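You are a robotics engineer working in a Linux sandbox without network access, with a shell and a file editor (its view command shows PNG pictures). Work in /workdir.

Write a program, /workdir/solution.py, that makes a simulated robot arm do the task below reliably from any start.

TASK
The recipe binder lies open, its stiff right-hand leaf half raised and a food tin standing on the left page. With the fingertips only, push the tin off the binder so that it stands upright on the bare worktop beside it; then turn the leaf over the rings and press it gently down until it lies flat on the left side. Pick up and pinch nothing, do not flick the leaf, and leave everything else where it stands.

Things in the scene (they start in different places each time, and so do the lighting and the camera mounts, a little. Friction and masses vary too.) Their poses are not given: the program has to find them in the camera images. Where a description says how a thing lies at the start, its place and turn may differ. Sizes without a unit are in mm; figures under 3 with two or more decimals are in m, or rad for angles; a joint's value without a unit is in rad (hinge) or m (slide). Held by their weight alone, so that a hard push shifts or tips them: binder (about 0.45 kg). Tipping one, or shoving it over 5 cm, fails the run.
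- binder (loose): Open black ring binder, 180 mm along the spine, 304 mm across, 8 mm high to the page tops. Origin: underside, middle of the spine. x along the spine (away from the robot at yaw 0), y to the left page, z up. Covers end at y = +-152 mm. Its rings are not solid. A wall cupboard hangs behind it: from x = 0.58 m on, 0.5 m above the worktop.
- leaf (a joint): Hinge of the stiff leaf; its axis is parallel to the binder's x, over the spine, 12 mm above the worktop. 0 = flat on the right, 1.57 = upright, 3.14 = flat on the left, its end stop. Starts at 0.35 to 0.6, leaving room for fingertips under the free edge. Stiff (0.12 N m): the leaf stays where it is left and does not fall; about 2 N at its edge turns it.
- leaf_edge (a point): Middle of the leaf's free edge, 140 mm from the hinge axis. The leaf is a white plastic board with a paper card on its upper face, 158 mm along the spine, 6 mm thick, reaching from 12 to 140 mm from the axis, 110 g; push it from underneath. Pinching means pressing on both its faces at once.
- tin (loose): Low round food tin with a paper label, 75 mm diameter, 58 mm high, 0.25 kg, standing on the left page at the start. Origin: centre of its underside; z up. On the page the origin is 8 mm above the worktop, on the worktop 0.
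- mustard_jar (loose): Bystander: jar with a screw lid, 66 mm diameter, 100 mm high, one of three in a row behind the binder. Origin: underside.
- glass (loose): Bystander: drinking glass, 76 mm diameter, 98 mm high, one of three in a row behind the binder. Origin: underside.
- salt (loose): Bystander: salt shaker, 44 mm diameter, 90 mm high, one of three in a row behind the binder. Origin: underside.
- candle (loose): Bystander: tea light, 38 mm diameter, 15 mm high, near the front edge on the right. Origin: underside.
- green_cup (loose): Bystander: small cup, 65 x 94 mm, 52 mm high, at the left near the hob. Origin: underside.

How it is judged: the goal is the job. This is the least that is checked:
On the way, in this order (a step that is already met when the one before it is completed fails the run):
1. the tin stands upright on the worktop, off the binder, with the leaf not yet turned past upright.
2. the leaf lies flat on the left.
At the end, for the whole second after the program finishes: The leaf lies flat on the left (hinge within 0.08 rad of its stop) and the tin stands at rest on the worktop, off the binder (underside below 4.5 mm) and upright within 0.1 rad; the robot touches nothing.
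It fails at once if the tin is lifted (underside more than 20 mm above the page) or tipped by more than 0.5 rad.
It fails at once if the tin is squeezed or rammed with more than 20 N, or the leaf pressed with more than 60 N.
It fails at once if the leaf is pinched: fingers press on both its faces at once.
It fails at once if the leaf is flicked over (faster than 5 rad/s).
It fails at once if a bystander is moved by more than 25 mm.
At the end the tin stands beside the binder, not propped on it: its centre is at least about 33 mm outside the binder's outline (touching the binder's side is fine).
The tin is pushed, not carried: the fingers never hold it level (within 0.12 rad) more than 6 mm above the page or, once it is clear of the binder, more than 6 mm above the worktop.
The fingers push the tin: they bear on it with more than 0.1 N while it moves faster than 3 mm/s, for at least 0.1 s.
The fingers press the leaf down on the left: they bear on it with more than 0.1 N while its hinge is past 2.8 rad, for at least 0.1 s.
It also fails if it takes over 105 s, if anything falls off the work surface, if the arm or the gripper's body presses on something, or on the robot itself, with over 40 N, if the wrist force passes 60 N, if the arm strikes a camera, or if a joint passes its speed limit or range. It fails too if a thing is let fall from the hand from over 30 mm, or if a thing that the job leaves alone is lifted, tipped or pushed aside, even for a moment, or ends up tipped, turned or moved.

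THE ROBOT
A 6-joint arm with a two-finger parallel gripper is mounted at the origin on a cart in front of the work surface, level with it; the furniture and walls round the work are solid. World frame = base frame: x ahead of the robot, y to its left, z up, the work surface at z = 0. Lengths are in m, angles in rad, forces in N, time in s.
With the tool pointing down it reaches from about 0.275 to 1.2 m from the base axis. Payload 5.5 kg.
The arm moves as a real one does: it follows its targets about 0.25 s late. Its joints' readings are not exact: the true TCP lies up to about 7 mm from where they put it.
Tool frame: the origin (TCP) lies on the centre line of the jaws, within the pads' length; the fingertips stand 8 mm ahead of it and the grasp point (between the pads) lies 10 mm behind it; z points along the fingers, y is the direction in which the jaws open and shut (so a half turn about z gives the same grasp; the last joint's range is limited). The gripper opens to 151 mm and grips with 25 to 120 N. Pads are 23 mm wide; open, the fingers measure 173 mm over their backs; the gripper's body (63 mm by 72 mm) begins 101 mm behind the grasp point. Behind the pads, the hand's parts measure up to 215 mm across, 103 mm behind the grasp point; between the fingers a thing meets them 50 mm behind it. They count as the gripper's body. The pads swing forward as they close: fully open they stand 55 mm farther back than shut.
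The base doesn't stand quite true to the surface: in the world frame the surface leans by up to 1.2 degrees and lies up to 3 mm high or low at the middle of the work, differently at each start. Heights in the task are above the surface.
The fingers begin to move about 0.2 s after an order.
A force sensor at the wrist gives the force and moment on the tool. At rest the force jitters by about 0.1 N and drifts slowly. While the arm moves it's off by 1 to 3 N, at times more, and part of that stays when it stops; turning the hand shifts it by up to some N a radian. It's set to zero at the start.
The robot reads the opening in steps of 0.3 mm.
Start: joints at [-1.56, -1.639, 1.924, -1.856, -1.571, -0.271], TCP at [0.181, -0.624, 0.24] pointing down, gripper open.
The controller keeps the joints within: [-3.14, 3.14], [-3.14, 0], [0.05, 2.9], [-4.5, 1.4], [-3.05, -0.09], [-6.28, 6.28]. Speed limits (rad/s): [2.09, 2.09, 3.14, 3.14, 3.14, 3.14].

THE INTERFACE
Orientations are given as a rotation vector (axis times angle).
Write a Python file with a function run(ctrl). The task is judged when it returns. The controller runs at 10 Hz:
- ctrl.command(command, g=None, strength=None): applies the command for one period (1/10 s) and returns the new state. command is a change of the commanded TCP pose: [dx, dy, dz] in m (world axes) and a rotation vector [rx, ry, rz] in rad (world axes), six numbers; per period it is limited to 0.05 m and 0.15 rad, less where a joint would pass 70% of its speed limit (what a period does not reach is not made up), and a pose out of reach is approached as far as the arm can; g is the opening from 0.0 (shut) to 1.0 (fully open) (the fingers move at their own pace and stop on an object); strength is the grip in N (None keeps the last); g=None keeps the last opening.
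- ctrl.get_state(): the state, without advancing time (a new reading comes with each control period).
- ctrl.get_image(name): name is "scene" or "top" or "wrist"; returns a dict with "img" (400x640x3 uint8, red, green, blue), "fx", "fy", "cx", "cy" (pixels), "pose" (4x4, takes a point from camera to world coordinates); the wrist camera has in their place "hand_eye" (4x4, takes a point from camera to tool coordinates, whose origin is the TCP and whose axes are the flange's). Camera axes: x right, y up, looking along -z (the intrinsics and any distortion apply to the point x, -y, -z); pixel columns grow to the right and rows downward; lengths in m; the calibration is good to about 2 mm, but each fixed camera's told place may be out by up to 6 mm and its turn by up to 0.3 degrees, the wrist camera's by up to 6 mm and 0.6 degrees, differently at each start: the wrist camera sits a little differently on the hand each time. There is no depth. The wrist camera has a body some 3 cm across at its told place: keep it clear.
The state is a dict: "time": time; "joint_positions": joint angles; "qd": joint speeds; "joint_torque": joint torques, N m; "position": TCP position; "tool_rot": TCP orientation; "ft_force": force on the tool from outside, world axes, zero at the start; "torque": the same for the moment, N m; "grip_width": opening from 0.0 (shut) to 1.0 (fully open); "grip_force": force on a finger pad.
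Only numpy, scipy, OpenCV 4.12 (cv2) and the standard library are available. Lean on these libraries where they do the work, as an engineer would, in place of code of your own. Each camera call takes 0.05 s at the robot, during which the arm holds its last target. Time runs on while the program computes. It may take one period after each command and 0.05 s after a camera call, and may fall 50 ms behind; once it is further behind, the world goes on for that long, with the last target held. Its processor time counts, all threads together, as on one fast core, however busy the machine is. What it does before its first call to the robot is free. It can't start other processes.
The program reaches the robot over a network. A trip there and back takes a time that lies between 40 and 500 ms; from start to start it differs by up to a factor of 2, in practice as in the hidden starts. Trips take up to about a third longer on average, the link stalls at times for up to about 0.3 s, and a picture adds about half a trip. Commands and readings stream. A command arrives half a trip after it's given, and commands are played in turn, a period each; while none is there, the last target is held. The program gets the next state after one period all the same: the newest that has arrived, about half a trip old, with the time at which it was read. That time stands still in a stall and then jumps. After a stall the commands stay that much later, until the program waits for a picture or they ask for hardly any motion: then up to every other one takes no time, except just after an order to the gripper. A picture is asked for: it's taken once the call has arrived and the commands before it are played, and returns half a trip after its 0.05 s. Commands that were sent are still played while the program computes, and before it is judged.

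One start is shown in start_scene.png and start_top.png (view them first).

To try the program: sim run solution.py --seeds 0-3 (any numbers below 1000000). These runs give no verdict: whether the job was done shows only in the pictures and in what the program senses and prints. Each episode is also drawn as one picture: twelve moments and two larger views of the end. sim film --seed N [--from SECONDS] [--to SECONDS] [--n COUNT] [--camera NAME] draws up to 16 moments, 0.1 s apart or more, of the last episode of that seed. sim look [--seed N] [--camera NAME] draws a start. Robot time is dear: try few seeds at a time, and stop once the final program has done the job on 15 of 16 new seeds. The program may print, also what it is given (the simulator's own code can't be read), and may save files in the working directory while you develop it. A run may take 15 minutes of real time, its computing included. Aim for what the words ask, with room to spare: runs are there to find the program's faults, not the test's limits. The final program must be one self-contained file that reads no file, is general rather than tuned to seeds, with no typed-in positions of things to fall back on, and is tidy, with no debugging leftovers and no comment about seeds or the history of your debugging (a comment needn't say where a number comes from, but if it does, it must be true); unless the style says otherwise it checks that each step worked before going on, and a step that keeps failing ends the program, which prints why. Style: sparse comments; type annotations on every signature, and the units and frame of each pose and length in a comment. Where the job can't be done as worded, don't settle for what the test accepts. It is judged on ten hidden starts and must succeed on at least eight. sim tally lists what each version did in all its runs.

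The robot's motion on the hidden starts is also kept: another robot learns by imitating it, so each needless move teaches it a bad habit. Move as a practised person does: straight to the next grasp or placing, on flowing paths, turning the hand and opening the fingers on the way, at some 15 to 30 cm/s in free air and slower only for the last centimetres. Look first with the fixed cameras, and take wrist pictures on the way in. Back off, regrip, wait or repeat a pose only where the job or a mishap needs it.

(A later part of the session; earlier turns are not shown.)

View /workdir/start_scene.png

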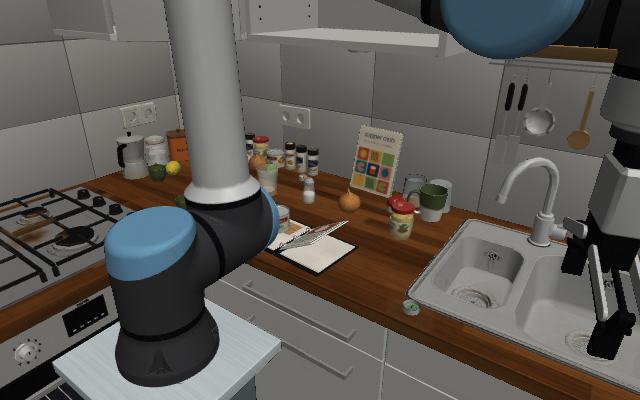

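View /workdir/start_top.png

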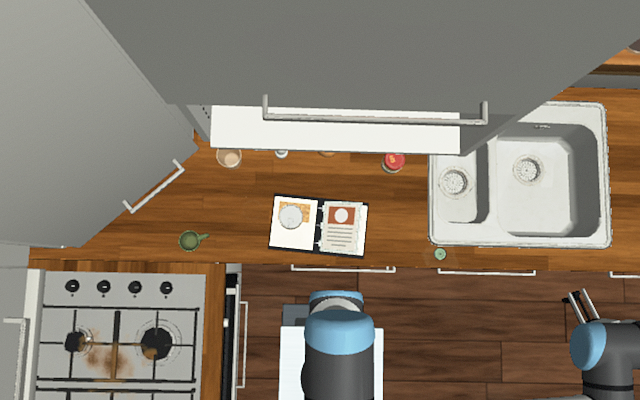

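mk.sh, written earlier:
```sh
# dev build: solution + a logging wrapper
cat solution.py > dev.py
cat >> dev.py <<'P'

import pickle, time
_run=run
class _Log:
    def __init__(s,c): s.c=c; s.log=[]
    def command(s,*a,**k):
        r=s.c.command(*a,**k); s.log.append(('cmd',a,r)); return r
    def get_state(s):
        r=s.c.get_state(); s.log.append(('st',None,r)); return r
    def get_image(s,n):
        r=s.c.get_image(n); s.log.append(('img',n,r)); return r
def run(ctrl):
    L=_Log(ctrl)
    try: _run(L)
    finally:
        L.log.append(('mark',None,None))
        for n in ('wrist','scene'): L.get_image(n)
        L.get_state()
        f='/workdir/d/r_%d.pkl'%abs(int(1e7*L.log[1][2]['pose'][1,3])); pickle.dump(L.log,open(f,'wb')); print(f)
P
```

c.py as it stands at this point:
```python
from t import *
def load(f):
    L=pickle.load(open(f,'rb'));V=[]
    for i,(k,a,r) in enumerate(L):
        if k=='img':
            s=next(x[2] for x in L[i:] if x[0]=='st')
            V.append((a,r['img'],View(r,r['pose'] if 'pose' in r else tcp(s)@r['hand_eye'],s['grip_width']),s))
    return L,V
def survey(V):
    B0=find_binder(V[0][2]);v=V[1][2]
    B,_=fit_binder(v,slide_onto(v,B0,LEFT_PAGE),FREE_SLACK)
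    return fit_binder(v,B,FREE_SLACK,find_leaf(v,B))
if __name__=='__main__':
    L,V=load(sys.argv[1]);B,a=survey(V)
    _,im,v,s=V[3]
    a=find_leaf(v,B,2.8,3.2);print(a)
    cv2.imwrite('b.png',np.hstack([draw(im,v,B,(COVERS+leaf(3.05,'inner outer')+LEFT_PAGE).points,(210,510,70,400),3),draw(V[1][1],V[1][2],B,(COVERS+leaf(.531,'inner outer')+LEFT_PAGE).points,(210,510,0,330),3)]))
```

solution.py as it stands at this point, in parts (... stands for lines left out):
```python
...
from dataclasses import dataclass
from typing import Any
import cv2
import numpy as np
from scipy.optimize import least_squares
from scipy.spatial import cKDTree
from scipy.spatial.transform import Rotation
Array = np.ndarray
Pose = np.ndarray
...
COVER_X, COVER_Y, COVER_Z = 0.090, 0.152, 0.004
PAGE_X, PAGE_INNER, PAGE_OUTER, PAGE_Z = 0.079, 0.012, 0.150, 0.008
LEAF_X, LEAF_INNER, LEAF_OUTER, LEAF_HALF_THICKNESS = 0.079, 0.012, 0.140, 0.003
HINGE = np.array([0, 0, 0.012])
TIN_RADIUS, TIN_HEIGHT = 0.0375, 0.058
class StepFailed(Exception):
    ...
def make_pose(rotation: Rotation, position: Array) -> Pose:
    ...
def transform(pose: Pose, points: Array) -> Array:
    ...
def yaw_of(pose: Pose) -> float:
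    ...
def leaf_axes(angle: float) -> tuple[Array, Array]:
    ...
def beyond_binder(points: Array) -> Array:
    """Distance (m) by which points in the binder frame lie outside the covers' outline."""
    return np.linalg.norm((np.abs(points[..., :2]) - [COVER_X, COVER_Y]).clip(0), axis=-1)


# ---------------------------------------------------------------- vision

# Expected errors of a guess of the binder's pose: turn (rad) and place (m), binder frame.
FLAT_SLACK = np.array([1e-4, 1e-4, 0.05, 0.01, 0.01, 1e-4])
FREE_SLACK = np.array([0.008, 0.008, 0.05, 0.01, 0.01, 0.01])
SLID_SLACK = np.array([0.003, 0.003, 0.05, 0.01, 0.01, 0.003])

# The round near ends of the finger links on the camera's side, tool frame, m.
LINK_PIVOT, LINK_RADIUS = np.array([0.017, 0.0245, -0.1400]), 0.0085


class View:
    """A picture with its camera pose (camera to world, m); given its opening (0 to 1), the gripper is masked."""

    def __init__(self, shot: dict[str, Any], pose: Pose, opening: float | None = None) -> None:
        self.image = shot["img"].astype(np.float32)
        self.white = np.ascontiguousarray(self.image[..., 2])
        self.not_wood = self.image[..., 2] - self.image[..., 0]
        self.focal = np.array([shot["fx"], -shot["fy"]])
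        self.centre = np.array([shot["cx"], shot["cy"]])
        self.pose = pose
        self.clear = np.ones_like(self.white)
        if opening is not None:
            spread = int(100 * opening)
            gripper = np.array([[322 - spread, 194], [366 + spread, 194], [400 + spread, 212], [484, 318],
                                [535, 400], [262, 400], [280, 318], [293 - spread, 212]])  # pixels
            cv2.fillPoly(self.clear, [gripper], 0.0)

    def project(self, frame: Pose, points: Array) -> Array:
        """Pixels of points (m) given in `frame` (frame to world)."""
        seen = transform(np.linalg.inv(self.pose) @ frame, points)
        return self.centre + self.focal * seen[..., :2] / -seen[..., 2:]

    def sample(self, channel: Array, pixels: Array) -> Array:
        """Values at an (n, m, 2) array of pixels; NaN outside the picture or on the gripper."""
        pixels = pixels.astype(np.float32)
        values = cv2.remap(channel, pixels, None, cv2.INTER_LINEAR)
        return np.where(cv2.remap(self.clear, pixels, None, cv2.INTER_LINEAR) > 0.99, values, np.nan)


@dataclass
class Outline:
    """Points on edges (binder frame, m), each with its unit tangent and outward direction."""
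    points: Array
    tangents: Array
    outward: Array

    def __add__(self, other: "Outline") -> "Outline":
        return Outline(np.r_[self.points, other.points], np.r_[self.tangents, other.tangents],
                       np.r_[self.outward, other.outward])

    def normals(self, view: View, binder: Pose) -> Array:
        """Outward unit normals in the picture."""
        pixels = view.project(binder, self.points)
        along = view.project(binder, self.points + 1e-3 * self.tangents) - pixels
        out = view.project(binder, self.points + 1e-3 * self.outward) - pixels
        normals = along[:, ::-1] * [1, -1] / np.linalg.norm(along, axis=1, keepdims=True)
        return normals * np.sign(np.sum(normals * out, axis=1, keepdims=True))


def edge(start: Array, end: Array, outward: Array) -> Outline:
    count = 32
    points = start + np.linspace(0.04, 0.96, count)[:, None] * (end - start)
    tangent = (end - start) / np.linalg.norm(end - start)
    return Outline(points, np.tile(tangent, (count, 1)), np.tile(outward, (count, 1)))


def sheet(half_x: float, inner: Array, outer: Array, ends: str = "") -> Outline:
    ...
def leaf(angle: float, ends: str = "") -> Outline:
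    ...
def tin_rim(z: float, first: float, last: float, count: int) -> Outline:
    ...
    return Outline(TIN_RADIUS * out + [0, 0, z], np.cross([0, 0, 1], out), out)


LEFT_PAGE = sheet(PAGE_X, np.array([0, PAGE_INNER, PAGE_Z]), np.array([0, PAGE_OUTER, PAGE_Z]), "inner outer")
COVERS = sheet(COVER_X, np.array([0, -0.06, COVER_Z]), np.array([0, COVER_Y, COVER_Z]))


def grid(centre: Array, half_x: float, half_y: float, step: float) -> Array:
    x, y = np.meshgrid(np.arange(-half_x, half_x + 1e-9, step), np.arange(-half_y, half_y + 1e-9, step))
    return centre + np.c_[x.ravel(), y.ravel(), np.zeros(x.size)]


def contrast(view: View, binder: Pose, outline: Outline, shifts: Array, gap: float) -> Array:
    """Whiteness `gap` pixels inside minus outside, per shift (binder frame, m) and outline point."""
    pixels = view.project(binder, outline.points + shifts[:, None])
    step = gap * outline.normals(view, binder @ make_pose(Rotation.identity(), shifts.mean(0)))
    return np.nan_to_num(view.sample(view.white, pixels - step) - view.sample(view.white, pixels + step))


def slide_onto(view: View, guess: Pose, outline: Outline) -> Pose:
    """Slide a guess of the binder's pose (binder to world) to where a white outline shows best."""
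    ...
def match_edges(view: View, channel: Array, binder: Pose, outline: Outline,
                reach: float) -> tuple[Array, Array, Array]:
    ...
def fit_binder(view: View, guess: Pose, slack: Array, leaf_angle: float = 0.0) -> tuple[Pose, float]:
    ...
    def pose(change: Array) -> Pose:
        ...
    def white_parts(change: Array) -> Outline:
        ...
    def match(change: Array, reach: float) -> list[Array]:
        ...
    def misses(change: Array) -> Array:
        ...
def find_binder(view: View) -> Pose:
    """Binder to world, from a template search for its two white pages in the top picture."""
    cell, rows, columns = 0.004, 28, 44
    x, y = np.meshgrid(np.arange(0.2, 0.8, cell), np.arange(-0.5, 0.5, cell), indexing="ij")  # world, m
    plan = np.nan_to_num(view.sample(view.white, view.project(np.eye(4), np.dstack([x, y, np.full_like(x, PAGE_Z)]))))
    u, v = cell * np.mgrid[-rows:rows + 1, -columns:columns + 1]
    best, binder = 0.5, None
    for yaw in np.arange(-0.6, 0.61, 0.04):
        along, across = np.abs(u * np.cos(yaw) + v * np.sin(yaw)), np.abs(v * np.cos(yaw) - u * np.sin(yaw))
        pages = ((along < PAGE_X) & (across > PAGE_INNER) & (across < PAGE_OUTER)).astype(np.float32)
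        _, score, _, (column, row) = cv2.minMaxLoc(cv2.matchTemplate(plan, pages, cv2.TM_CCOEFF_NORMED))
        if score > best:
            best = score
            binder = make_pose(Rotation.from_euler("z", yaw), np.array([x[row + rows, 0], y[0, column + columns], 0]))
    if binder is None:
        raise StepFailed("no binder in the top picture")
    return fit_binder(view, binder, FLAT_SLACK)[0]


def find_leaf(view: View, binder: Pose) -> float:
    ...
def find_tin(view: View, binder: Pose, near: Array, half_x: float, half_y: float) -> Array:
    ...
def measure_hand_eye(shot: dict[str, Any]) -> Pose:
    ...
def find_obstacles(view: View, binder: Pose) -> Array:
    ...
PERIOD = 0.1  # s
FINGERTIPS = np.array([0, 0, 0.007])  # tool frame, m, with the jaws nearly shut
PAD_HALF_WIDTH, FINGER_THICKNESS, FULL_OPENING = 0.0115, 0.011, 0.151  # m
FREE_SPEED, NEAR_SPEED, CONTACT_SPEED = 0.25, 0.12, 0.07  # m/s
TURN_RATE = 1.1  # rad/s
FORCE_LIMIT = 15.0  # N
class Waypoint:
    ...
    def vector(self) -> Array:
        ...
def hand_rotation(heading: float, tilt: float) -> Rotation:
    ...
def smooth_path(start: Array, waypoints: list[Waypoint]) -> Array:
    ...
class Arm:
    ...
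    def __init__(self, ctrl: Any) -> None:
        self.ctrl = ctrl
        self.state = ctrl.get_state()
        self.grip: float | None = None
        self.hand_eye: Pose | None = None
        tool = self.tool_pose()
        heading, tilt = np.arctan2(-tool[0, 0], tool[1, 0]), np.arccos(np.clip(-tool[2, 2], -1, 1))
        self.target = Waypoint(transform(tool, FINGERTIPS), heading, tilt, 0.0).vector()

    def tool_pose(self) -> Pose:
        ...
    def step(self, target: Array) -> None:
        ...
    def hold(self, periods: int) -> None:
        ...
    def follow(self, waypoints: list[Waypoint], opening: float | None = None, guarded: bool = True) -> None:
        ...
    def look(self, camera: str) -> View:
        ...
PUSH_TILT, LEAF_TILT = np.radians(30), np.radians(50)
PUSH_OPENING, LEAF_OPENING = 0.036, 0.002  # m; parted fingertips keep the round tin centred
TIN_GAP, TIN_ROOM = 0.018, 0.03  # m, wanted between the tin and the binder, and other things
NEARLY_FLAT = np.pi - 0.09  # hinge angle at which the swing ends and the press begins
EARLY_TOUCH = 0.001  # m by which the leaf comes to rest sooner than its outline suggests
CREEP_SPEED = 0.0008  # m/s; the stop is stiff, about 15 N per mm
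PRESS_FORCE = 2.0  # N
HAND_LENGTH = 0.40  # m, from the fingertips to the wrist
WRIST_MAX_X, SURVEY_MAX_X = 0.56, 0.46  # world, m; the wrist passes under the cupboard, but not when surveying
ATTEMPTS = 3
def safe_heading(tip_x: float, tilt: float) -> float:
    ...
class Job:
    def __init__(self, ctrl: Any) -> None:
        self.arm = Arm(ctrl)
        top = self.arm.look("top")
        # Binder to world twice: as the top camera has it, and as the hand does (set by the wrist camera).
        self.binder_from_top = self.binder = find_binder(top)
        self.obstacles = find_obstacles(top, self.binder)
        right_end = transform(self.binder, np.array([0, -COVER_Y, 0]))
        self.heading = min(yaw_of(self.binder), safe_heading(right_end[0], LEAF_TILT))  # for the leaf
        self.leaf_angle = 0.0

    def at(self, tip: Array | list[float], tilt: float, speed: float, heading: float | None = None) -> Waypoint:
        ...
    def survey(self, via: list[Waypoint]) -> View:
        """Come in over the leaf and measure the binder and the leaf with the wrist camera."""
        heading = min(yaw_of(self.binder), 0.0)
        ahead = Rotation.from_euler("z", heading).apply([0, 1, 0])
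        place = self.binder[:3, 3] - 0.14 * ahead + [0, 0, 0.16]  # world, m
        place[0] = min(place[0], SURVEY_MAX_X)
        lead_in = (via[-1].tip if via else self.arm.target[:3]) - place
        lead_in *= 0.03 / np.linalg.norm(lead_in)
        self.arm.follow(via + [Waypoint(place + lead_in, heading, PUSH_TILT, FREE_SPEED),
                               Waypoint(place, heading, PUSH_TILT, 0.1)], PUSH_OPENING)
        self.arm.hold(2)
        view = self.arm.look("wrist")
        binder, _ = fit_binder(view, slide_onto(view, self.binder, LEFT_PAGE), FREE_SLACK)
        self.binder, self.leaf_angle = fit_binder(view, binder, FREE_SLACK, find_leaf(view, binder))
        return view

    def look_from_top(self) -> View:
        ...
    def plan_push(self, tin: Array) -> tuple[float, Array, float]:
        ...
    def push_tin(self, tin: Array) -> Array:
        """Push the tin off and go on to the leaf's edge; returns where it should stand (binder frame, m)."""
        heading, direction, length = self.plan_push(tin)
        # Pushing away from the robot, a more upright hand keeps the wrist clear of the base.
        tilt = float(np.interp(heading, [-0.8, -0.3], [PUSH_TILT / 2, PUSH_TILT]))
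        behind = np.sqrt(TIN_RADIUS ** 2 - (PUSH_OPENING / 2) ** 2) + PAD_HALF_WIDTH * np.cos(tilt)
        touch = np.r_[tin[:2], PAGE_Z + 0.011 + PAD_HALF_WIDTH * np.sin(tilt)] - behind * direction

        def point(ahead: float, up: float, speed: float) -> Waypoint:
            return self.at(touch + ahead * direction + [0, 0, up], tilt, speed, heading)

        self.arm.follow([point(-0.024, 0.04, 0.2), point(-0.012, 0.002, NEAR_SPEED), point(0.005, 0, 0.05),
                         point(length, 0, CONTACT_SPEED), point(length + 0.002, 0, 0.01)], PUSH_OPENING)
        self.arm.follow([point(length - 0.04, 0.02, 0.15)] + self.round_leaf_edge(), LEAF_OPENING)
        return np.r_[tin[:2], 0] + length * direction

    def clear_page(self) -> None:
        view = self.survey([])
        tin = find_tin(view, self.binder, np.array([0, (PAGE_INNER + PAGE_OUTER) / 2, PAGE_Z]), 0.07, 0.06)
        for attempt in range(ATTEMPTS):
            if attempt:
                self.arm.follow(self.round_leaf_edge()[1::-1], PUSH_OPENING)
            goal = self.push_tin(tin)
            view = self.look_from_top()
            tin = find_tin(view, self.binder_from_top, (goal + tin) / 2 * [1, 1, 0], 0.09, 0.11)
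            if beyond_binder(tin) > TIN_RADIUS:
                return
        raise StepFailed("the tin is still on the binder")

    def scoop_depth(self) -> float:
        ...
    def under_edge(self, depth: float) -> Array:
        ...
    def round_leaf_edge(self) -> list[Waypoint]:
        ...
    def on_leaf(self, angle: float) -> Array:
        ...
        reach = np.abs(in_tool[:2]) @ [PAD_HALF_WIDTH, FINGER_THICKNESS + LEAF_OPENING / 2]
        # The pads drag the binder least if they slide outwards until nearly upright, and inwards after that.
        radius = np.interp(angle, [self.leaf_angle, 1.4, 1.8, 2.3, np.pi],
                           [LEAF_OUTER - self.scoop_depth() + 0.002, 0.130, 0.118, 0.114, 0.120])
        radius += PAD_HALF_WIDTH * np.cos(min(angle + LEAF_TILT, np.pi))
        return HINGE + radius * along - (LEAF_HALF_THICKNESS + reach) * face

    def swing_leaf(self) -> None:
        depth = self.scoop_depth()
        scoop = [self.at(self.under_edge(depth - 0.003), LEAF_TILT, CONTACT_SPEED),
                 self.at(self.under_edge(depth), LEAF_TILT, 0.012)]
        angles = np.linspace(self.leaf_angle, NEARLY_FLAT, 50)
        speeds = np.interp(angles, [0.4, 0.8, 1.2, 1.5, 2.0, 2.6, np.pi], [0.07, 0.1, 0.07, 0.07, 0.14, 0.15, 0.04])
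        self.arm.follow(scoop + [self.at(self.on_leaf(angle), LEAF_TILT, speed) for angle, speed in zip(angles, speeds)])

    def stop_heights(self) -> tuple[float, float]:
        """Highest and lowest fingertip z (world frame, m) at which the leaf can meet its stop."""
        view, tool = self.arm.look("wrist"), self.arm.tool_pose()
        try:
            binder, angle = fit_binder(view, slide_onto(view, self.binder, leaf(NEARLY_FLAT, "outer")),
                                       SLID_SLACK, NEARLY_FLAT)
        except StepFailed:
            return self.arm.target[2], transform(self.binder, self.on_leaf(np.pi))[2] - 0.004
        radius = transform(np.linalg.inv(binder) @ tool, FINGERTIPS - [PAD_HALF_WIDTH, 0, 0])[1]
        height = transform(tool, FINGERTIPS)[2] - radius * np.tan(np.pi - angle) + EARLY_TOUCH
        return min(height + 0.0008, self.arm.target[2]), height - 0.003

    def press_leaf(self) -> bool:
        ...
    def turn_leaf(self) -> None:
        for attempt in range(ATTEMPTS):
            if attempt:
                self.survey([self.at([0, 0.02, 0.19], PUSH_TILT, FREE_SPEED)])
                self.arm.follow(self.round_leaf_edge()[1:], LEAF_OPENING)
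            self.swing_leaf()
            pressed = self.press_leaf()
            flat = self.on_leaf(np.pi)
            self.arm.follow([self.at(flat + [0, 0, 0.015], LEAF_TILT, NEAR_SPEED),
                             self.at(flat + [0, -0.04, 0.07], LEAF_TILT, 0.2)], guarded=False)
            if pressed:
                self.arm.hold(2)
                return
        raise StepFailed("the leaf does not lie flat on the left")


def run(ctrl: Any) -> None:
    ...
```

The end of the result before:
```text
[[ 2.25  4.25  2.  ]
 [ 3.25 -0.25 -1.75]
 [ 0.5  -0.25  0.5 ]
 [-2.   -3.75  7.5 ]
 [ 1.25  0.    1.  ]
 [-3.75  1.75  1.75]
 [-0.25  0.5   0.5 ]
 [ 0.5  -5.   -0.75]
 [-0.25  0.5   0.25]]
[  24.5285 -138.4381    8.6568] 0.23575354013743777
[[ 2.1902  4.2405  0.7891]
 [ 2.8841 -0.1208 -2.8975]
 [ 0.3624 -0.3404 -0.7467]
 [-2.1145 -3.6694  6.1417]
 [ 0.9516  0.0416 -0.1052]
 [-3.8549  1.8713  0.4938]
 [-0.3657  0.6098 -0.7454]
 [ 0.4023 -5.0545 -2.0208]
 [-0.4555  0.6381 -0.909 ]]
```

```bash
cd /workdir; sed -i 's/0.0245, -0.1400\]), 0.0085/0.0245, -0.139]), 0.0086/' solution.py; python3 - <<'E'
s=open('c.py').read()
s=s.replace("V.append((a,r['img'],View(r,r['pose'] if 'pose' in r else tcp(s)@r['hand_eye'],s['grip_width']),s))","""if 'pose' not in r and he is None: he=measure_hand_eye(r) if cal else r['hand_eye']
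            V.append((a,r['img'],View(r,r['pose']) if 'pose' in r else View(r,tcp(s)@he,s['grip_width']),s))""").replace("def load(f):","def load(f,cal=True):").replace("V=[]","V=[];he=None")
open('c.py','w').write(s)
E
cat > he2.py <<'E'
from c import *
import glob
for f in sorted(glob.glob('d/r_*'))+sorted(glob.glob('old/r_*')):
    r_=[]
    for cal in (0,1):
        t=time.time();L,V=load(f,cal);t=time.time()-t;B,a=survey(V);_,im,v,s=V[3]
        B2,an=fit_binder(v,slide_onto(v,B,leaf(3.05,'outer')),SLID_SLACK,3.05)
        D=transform(tcp(s),np.array([-PAD_HALF_WIDTH,0,.007]));Db=transform(np.linalg.inv(B2),D);gap=Db[1]*np.tan(np.pi-an)-.001
        ii=[i for i,x in enumerate(L) if x[0]=='img']
        zs=np.array([(r['position'][2],r['grip_force']) for k,_,r in L[ii[3]:] if k=='cmd']);k=np.argmax(zs[:,1]>.9)
        true=s['position'][2]-(zs[k,0]+2*(zs[k,1]-.3)/15e3)
        r_+=[transform(np.linalg.inv(B),D)[2]-.015-true,gap-true,(B[:3,3]-find_binder(V[0][2])[:3,3])[0]]
    print(f,np.round(np.array(r_)*1e3,1),'%.2f'%t)
E
python3 -W ignore he2.py
```

```text
d/r_1044044.pkl [ 0.5 -0.4  4.7  0.3 -0.2  0.5] 0.08
d/r_1324467.pkl [-1.4  0.1  9.8  2.6  0.2 10.1] 0.04
d/r_957666.pkl [-0.7 -0.2 -7.8 -0.2 -0.2 -7.5] 0.03
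d/r_986203.pkl [7.5 0.1 5.5 0.9 0.3 8.6] 0.04
old/r_1120298.pkl [-0.8  0.2 -3.3 -0.5  0.3 -3.6] 0.06
old/r_1156083.pkl [ 1.2 -0.   3.5 -1.5 -0.2  1.7] 0.05
old/r_1354125.pkl [0.5 0.6 1.5 0.1 0.5 0.8] 0.04
old/r_637849.pkl [ 0.4  1.2 -4.8  2.   1.1  0.2] 0.05
old/r_904074.pkl [-0.1  0.9  0.6  0.2  0.9  0.1] 0.05
```

```bash
cd /workdir; python3 - <<'E'
s=open('solution.py').read()
def rep(a,b):
    global s
    assert a in s,a
    s=s.replace(a,b)
rep("a more upright hand keeps the wrist clear of the base.","the wrist passes close to the base: more upright and slower.")
rep('''        self.arm.follow([point(length - 0.04, 0.02, 0.15)] + self.round_leaf_edge(), LEAF_OPENING)
''','''        over, *down = self.round_leaf_edge()
        over.speed *= tilt / PUSH_TILT
        self.arm.follow([point(length - 0.04, 0.02, 0.15), over, *down], LEAF_OPENING)
''')
rep("point(-0.024, 0.04, 0.2)","point(-0.024, 0.04, 0.2 * tilt / PUSH_TILT)")
open('solution.py','w').write(s)
E
python3 clr.py | tail -5; sh mk.sh; cp dev.py fault.py; cat >> fault.py <<'E'

_plan=Job.plan_push;_n=[0,0]
def plan(s,t):
    h,d,l=_plan(s,t);_n[0]+=1;print('push',t,h,l)
    return h,d,(l-.045 if _n[0]==1 else l)
Job.plan_push=plan
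_sw=Job.swing_leaf
def sw(s):
    _n[1]+=1;print('swing',s.leaf_angle)
    if _n[1]==1: s.arm.follow(s.round_leaf_edge()[1::-1]+[s.at([0,.05,.1],LEAF_TILT,.2),s.at(s.on_leaf(NEARLY_FLAT),LEAF_TILT,.1)])
    else: _sw(s)
Job.swing_leaf=sw
E
mv d/r_* old; sim run fault.py --seeds 40
```

```text
0.43 0.17 0 head 0.00 clear [100, 101, 133] w3x 0.43 speed 0.50 rot 0.11 q3 max 2.71 q5 -1.57 -0.82
0.43 0.15 0 head 0.00 clear [100, 101, 133] w3x 0.43 speed 0.48 rot 0.11 q3 max 2.73 q5 -1.57 -0.85
0.43 0.12 0 head 0.00 clear [100, 101, 133] w3x 0.43 speed 0.48 rot 0.11 q3 max 2.71 q5 -1.57 -0.88
0.43 -0.1 -0.4 head -0.40 clear [226, 112, 236] w3x 0.46 speed 0.37 rot 0.11 q3 max 2.51 q5 -1.57 -0.93
0.45 0 0 head 0.00 clear [80, 34, 117] w3x 0.53 speed 0.34 rot 0.11 q3 max 2.45 q5 -1.57 -0.99
seed 40: ran (34.78 s, 0.41 s of it while the program computed)
  peaks (forces smoothed over 0.04 s; joint_speed as a share of its limit): {'wrist_N': 8.87, 'joint_speed': 0.35}
  printed:
    push [0.0215 0.1015 0.008 ] -0.30000000000000004 0.108
    push [0.01877168 0.16799917 0.        ] -0.30000000000000004 0.04
    swing 0.5080215410698841
    swing 0.5025067681456629
    Done: the tin stands beside the binder and the leaf lies flat on the left.
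    /workdir/d/r_986203.pkl
seed 40 drawn, picture: /workdir/pics/film_18_40.png
1 run
```

View /workdir/pics/film_18_40.png

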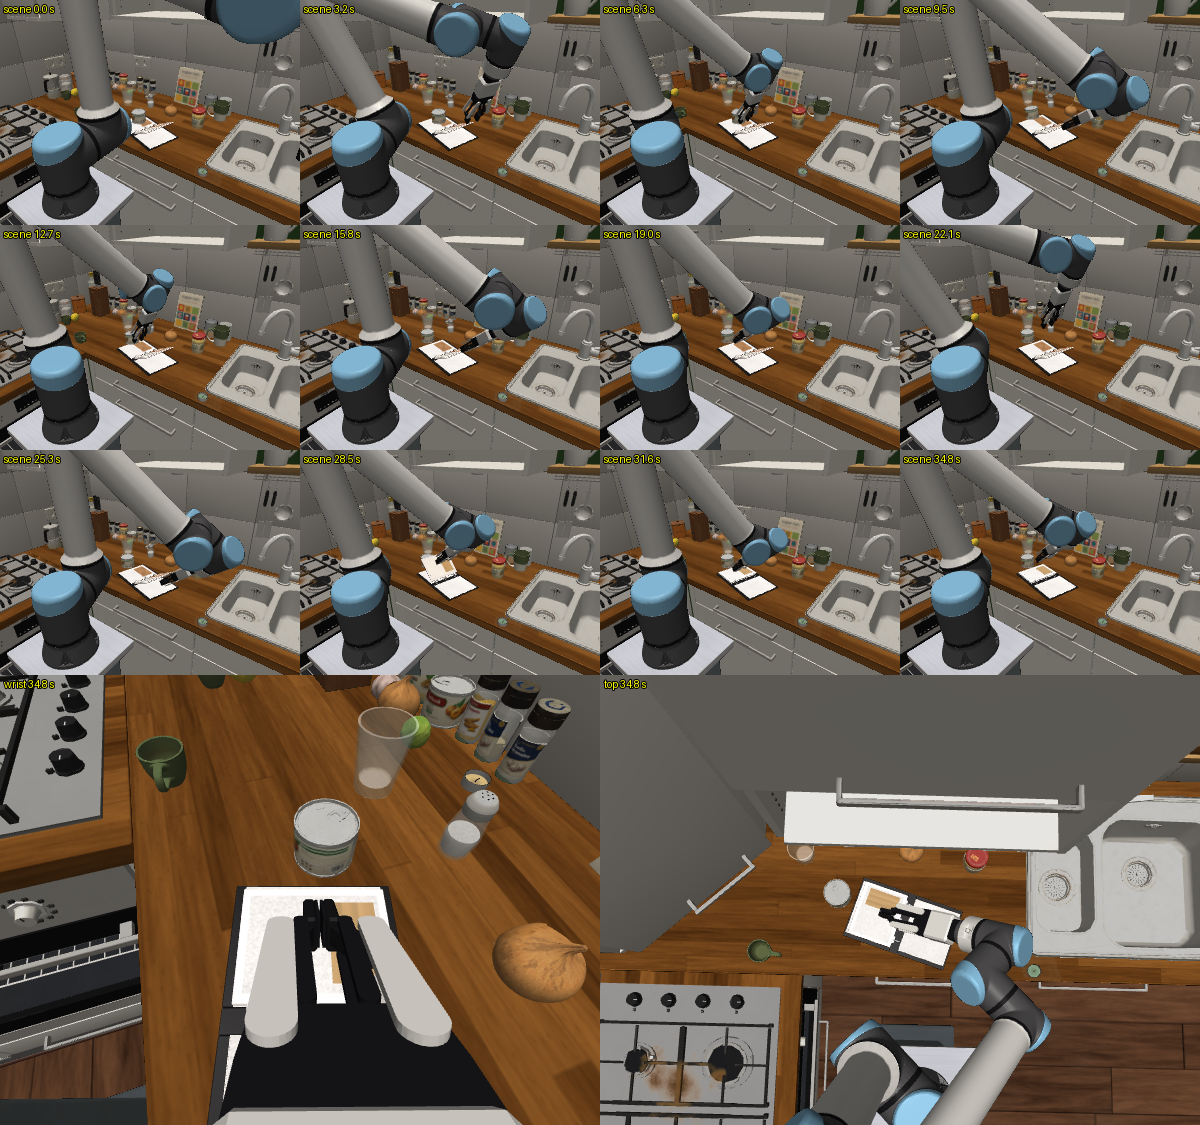

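```bash
cd /workdir; python3 - <<'E'
s=open('solution.py').read()
def rep(a,b):
    global s
    assert a in s,a
    s=s.replace(a,b)
rep("self.at([0, 0.02, 0.19], PUSH_TILT","self.at([0, 0.02, 0.19], LEAF_TILT")
rep("                self.arm.hold(2)\n                return","                return")
rep("height - 0.003","height - 0.004")
rep('''            if beyond_binder(tin) > TIN_RADIUS:
                return
''','''            gap = beyond_binder(tin) - TIN_RADIUS  # m
            print(f"Gap between the tin and the binder: {1000 * gap:.0f} mm.")
            if gap > 0:
                return
''')
rep('''            if attempt:
                self.survey(''','''            if attempt:
                print("The leaf's stop was not felt; looking again.")
                self.survey(''')
rep('''outward: Array) -> Outline:
    count''','''outward: Array) -> Outline:
    """A straight edge between two points (binder frame, m)."""
    count''')
rep('''step: float) -> Array:
    x, y''','''step: float) -> Array:
    """Points of a level grid round `centre` (binder frame, m)."""
    x, y''')
rep('"""Points on edges (binder frame, m), each','"""Points on edges (m, in the frame of the thing they belong to), each')
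rep("def normals(self, view: View, binder: Pose) -> Array:\n        \"\"\"Outward unit normals in the picture.\"\"\"\n        pixels = view.project(binder, self.points)\n        along = view.project(binder, self.points + 1e-3 * self.tangents) - pixels\n        out = view.project(binder,","def normals(self, view: View, frame: Pose) -> Array:\n        \"\"\"Outward unit normals in the picture; `frame` takes the points to the world.\"\"\"\n        pixels = view.project(frame, self.points)\n        along = view.project(frame, self.points + 1e-3 * self.tangents) - pixels\n        out = view.project(frame,")
rep('''def contrast(view: View, binder: Pose, outline: Outline, shifts: Array, gap: float) -> Array:
    """Whiteness `gap` pixels inside minus outside, per shift (binder frame, m) and outline point."""
    pixels = view.project(binder, outline.points + shifts[:, None])
    step = gap * outline.normals(view, binder @''','''def contrast(view: View, frame: Pose, outline: Outline, shifts: Array, gap: float) -> Array:
    """Whiteness `gap` pixels inside minus outside, per shift (m, in `frame`) and outline point."""
    pixels = view.project(frame, outline.points + shifts[:, None])
    step = gap * outline.normals(view, frame @''')
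rep("    cell, rows, columns = 0.004, 28, 44\n","    cell, rows, columns = 0.004, 28, 44  # m per cell; the template's half size in cells\n")
rep("        self.hand_eye: Pose | None = None\n","        self.hand_eye: Pose | None = None  # wrist camera to tool\n")
rep('''        def point(ahead: float, up: float, speed: float) -> Waypoint:
''','''        def point(ahead: float, up: float, speed: float) -> Waypoint:
            """`ahead` of and `up` from the first touch on the tin (binder frame, m)."""
''')
rep('''    def swing_leaf(self) -> None:
''','''    def swing_leaf(self) -> None:
        """Slip in under the free edge and carry the leaf over until it is nearly flat."""
''')
rep("        self.arm.follow(scoop + [self.at(self.on_leaf(angle), LEAF_TILT, speed) for angle, speed in zip(angles, speeds)])","        swing = [self.at(self.on_leaf(angle), LEAF_TILT, speed) for angle, speed in zip(angles, speeds)]\n        self.arm.follow(scoop + swing)")
rep("        self.leaf_angle = 0.0\n","        self.leaf_angle = 0.0  # set by the survey\n")
open('solution.py','w').write(s)
E
awk 'length>120' solution.py; python3 clr.py | head -1; sim run solution.py --seeds 1000-1003
```

```text
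    """Points on edges (m, in the frame of the thing they belong to), each with its unit tangent and outward direction."""
        self.arm.follow([point(-0.024, 0.04, 0.2 * tilt / PUSH_TILT), point(-0.012, 0.002, NEAR_SPEED), point(0.005, 0, 0.05),
0.53 -0.1 0 head 0.00 clear [70, 15, 52] w3x 0.57 speed 0.34 rot 0.11 q3 max 2.28 q5 -1.57 -1.01
seed 1000: ran (22.17 s, 0.28 s of it while the program computed)
  peaks (forces smoothed over 0.04 s; joint_speed as a share of its limit): {'wrist_N': 8.7, 'joint_speed': 0.36}
  printed:
    Gap between the tin and the binder: 22 mm.
    Done: the tin stands beside the binder and the leaf lies flat on the left.
seed 1001: ran (21.79 s, 0.26 s of it while the program computed)
  peaks (forces smoothed over 0.04 s; joint_speed as a share of its limit): {'wrist_N': 7.32, 'joint_speed': 0.34}
  printed:
    Gap between the tin and the binder: 17 mm.
    Done: the tin stands beside the binder and the leaf lies flat on the left.
seed 1002: ran (21.8 s, 0.3 s of it while the program computed)
  peaks (forces smoothed over 0.04 s; joint_speed as a share of its limit): {'wrist_N': 7.74, 'joint_speed': 0.34}
  printed:
    Gap between the tin and the binder: 17 mm.
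    Done: the tin stands beside the binder and the leaf lies flat on the left.
seed 1003: ran (20.87 s, 0.2 s of it while the program computed)
  peaks (forces smoothed over 0.04 s; joint_speed as a share of its limit): {'wrist_N': 4.89, 'joint_speed': 0.33}
  printed:
    Gap between the tin and the binder: 22 mm.
    Done: the tin stands beside the binder and the leaf lies flat on the left.
seed 1000 drawn, picture: /workdir/pics/film_22_1000.png
seed 1001 drawn, picture: /workdir/pics/film_22_1001.png
seed 1002 drawn, picture: /workdir/pics/film_22_1002.png
seed 1003 drawn, picture: /workdir/pics/film_22_1003.png
4 run
```

```bash
cd /workdir; python3 - <<'E'
s=open('solution.py').read()
s=s.replace('"""Points on edges (m, in the frame of the thing they belong to), each with its unit tangent and outward direction."""','"""Points on a thing\'s edges (its own frame, m), each with its unit tangent and outward direction."""')
s=s.replace('''point(-0.012, 0.002, NEAR_SPEED), point(0.005, 0, 0.05),
                         point(length, 0, CONTACT_SPEED), point(length + 0.002, 0, 0.01)], PUSH_OPENING)''','''point(-0.012, 0.002, NEAR_SPEED),
                         point(0.005, 0, 0.05), point(length, 0, CONTACT_SPEED), point(length + 0.002, 0, 0.01)],
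                        PUSH_OPENING)''')
open('solution.py','w').write(s)
E
awk 'length>120' solution.py; for r in 1004-1007 1008-1011 1012-1015; do sim run solution.py --seeds $r | grep -v "printed\|drawn"; done
cat > fin.py <<'E'
import cv2,glob,numpy as np,subprocess
W=[];T=[]
for s in range(1000,1016):
    m=cv2.imread(glob.glob(f'pics/film_*_{s}.png')[0])
    w=m[700:1060,130:530].copy();cv2.putText(w,str(s),(2,20),0,.7,(0,255,0),2);W.append(w)
    f=subprocess.run(f'sim film --seed {s} --from 0 --to 100 --n 2 --camera top',shell=True,capture_output=True,text=True).stdout.split()[-1]
    q=cv2.imread(f);h,wd=q.shape[:2];a,b=[cv2.cvtColor(x,cv2.COLOR_BGR2GRAY) for x in (q[:450,:600],q[:450,600:1200])]
    t=cv2.resize(np.dstack([a,a,b])[155:305,110:430],None,fx=1.5,fy=1.5,interpolation=cv2.INTER_CUBIC);cv2.putText(t,str(s),(2,20),0,.7,(0,255,0),2);T.append(t)
print(q.shape)
for n,A in (('a',W),('b',T)): cv2.imwrite(n+'.png',np.vstack([np.hstack(A[i:i+4]) for i in range(0,16,4)]))
E
python3 fin.py
```

View /workdir/a.png

View /workdir/b.png

```text
seed 1004: ran (21.39 s, 0.49 s of it while the program computed)
  peaks (forces smoothed over 0.04 s; joint_speed as a share of its limit): {'wrist_N': 5.91, 'joint_speed': 0.34}
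    Gap between the tin and the binder: 17 mm.
    Done: the tin stands beside the binder and the leaf lies flat on the left.
seed 1005: ran (21.33 s, 0.31 s of it while the program computed)
  peaks (forces smoothed over 0.04 s; joint_speed as a share of its limit): {'wrist_N': 5.13, 'joint_speed': 0.33}
    Gap between the tin and the binder: 20 mm.
    Done: the tin stands beside the binder and the leaf lies flat on the left.
seed 1006: ran (20.77 s, 0.49 s of it while the program computed)
  peaks (forces smoothed over 0.04 s; joint_speed as a share of its limit): {'wrist_N': 8.88, 'joint_speed': 0.33}
    Gap between the tin and the binder: 21 mm.
    Done: the tin stands beside the binder and the leaf lies flat on the left.
seed 1007: ran (21.07 s, 0.23 s of it while the program computed)
  peaks (forces smoothed over 0.04 s; joint_speed as a share of its limit): {'wrist_N': 6.82, 'joint_speed': 0.34}
    Gap between the tin and the binder: 19 mm.
    Done: the tin stands beside the binder and the leaf lies flat on the left.
4 run
seed 1008: ran (22.16 s, 0.31 s of it while the program computed)
  peaks (forces smoothed over 0.04 s; joint_speed as a share of its limit): {'wrist_N': 6.57, 'joint_speed': 0.33}
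    Gap between the tin and the binder: 22 mm.
    Done: the tin stands beside the binder and the leaf lies flat on the left.
seed 1009: ran (21.2 s, 0.32 s of it while the program computed)
  peaks (forces smoothed over 0.04 s; joint_speed as a share of its limit): {'wrist_N': 7.51, 'joint_speed': 0.34}
    Gap between the tin and the binder: 16 mm.
    Done: the tin stands beside the binder and the leaf lies flat on the left.
seed 1010: ran (21.06 s, 0.25 s of it while the program computed)
  peaks (forces smoothed over 0.04 s; joint_speed as a share of its limit): {'wrist_N': 5.76, 'joint_speed': 0.34}
    Gap between the tin and the binder: 23 mm.
    Done: the tin stands beside the binder and the leaf lies flat on the left.
seed 1011: ran (22.26 s, 0.36 s of it while the program computed)
  peaks (forces smoothed over 0.04 s; joint_speed as a share of its limit): {'wrist_N': 7.1, 'joint_speed': 0.33}
    Gap between the tin and the binder: 19 mm.
    Done: the tin stands beside the binder and the leaf lies flat on the left.
4 run
seed 1012: ran (21.42 s, 0.42 s of it while the program computed)
  peaks (forces smoothed over 0.04 s; joint_speed as a share of its limit): {'wrist_N': 6.89, 'joint_speed': 0.33}
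    Gap between the tin and the binder: 18 mm.
    Done: the tin stands beside the binder and the leaf lies flat on the left.
seed 1013: ran (21.85 s, 0.34 s of it while the program computed)
  peaks (forces smoothed over 0.04 s; joint_speed as a share of its limit): {'wrist_N': 6.93, 'joint_speed': 0.33}
    Gap between the tin and the binder: 21 mm.
    Done: the tin stands beside the binder and the leaf lies flat on the left.
seed 1014: ran (20.82 s, 0.43 s of it while the program computed)
  peaks (forces smoothed over 0.04 s; joint_speed as a share of its limit): {'wrist_N': 7.28, 'joint_speed': 0.33}
    Gap between the tin and the binder: 19 mm.
    Done: the tin stands beside the binder and the leaf lies flat on the left.
seed 1015: ran (23.04 s, 0.34 s of it while the program computed)
  peaks (forces smoothed over 0.04 s; joint_speed as a share of its limit): {'wrist_N': 7.21, 'joint_speed': 0.33}
    Gap between the tin and the binder: 22 mm.
    Done: the tin stands beside the binder and the leaf lies flat on the left.
4 run
(450, 1200, 3)
```

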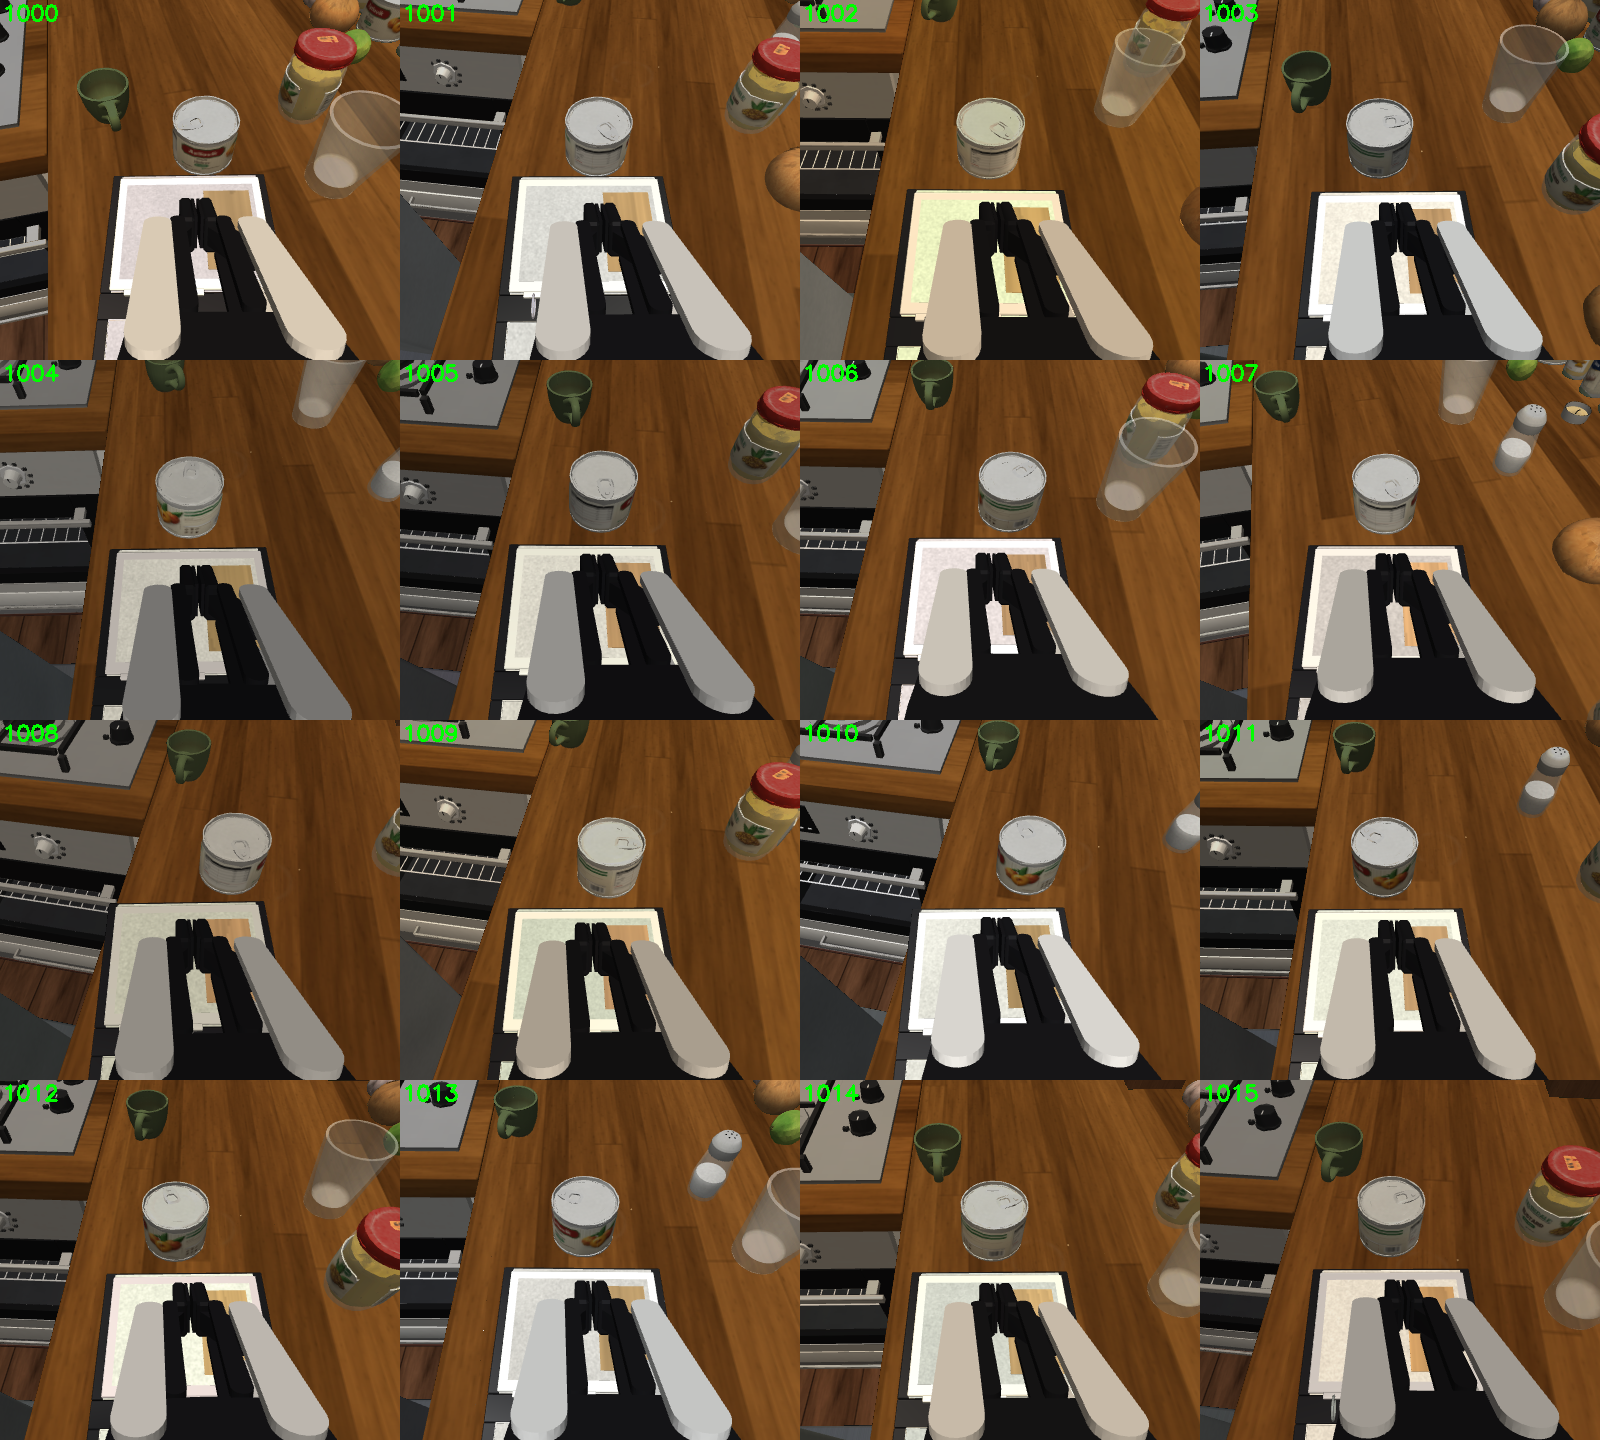

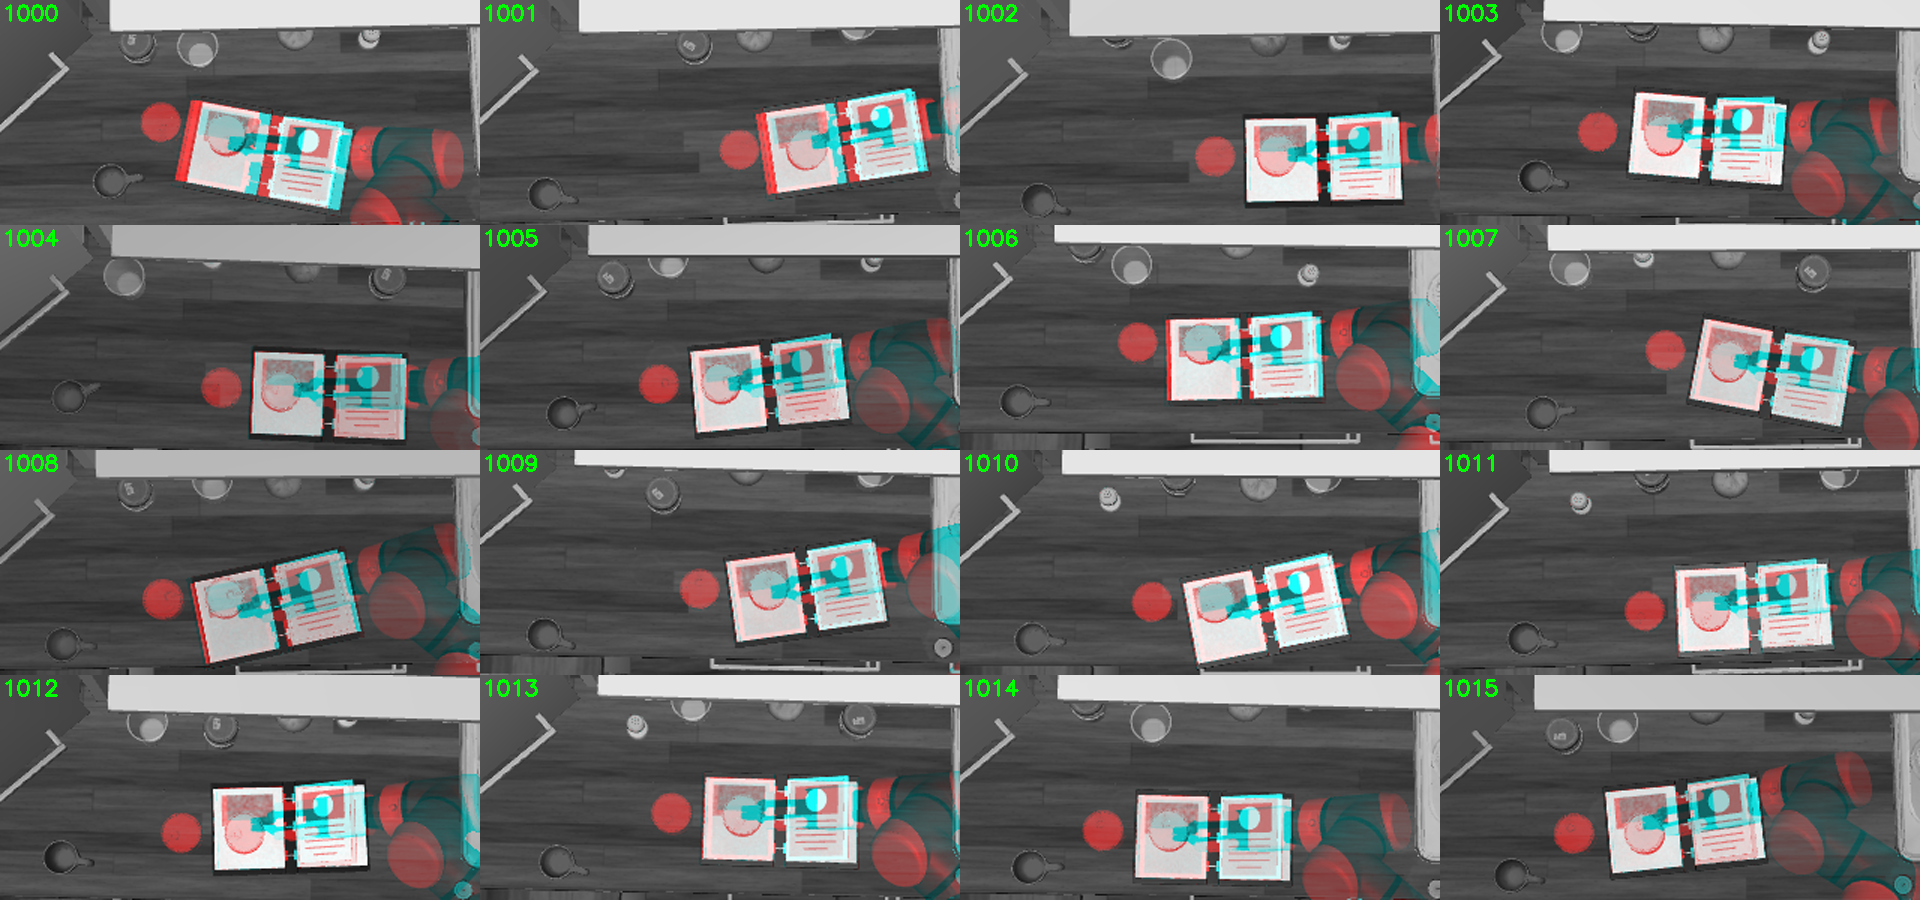

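```bash
cd /workdir; sim tally | tail -30; mkdir -p dev; mv *.py mk.sh f.txt a.png b.png d old dev/ ; mv dev/solution.py .; rm -rf __pycache__; ls; python3 -c "
import ast
t=ast.parse(open('solution.py').read())
print([f.name for f in ast.walk(t) if isinstance(f,ast.FunctionDef) and (f.returns is None or any(a.annotation is None and a.arg!='self' for a in f.args.args))])"; grep -n "print(\|open(" solution.py
```

```text
version 1, probe.py: 2 runs, on seeds 0-1; peak wrist force 0 N, highest fall 0 mm, largest shift of a thing to be left alone 0 mm
version 2, probe.py: 2 runs, on seeds 2-3; peak wrist force 1 N, highest fall 0 mm, largest shift of a thing to be left alone 0 mm
version 3, dev.py: 1 runs, on seeds 3; peak wrist force 60 N, highest fall 0 mm, largest shift of a thing to be left alone 0 mm
version 4, dev.py: 1 runs, on seeds 3; peak wrist force 3 N, highest fall 0 mm, largest shift of a thing to be left alone 0 mm
version 5, dev.py: 3 runs, on seeds 3,14-15; peak wrist force 17 N, highest fall 0 mm, largest shift of a thing to be left alone 0 mm
version 6, dev.py: 4 runs, on seeds 3,15,20-21; peak wrist force 13 N, highest fall 0 mm, largest shift of a thing to be left alone 0 mm
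version 7, dev.py: 4 runs, on seeds 31,40-41,68; peak wrist force 8 N, highest fall 0 mm, largest shift of a thing to be left alone 0 mm
version 8, fault.py: 1 runs, on seeds 40; peak wrist force 9 N, highest fall 0 mm, largest shift of a thing to be left alone 0 mm
version 9, solution.py: 4 runs, on seeds 1000-1003; peak wrist force 9 N, highest fall 0 mm, largest shift of a thing to be left alone 0 mm
version 10, solution.py as it stands: 12 runs, on seeds 1004-1015; peak wrist force 9 N, highest fall 0 mm, largest shift of a thing to be left alone 0 mm
dev
pics
solution.py
start_scene.png
start_top.png
[]
488:            print(f"Gap between the tin and the binder: {1000 * gap:.0f} mm.")
560:                print("The leaf's stop was not felt; looking again.")
579:        print(f"Stopped: {reason}.")
581:        print("Done: the tin stands beside the binder and the leaf lies flat on the left.")
```

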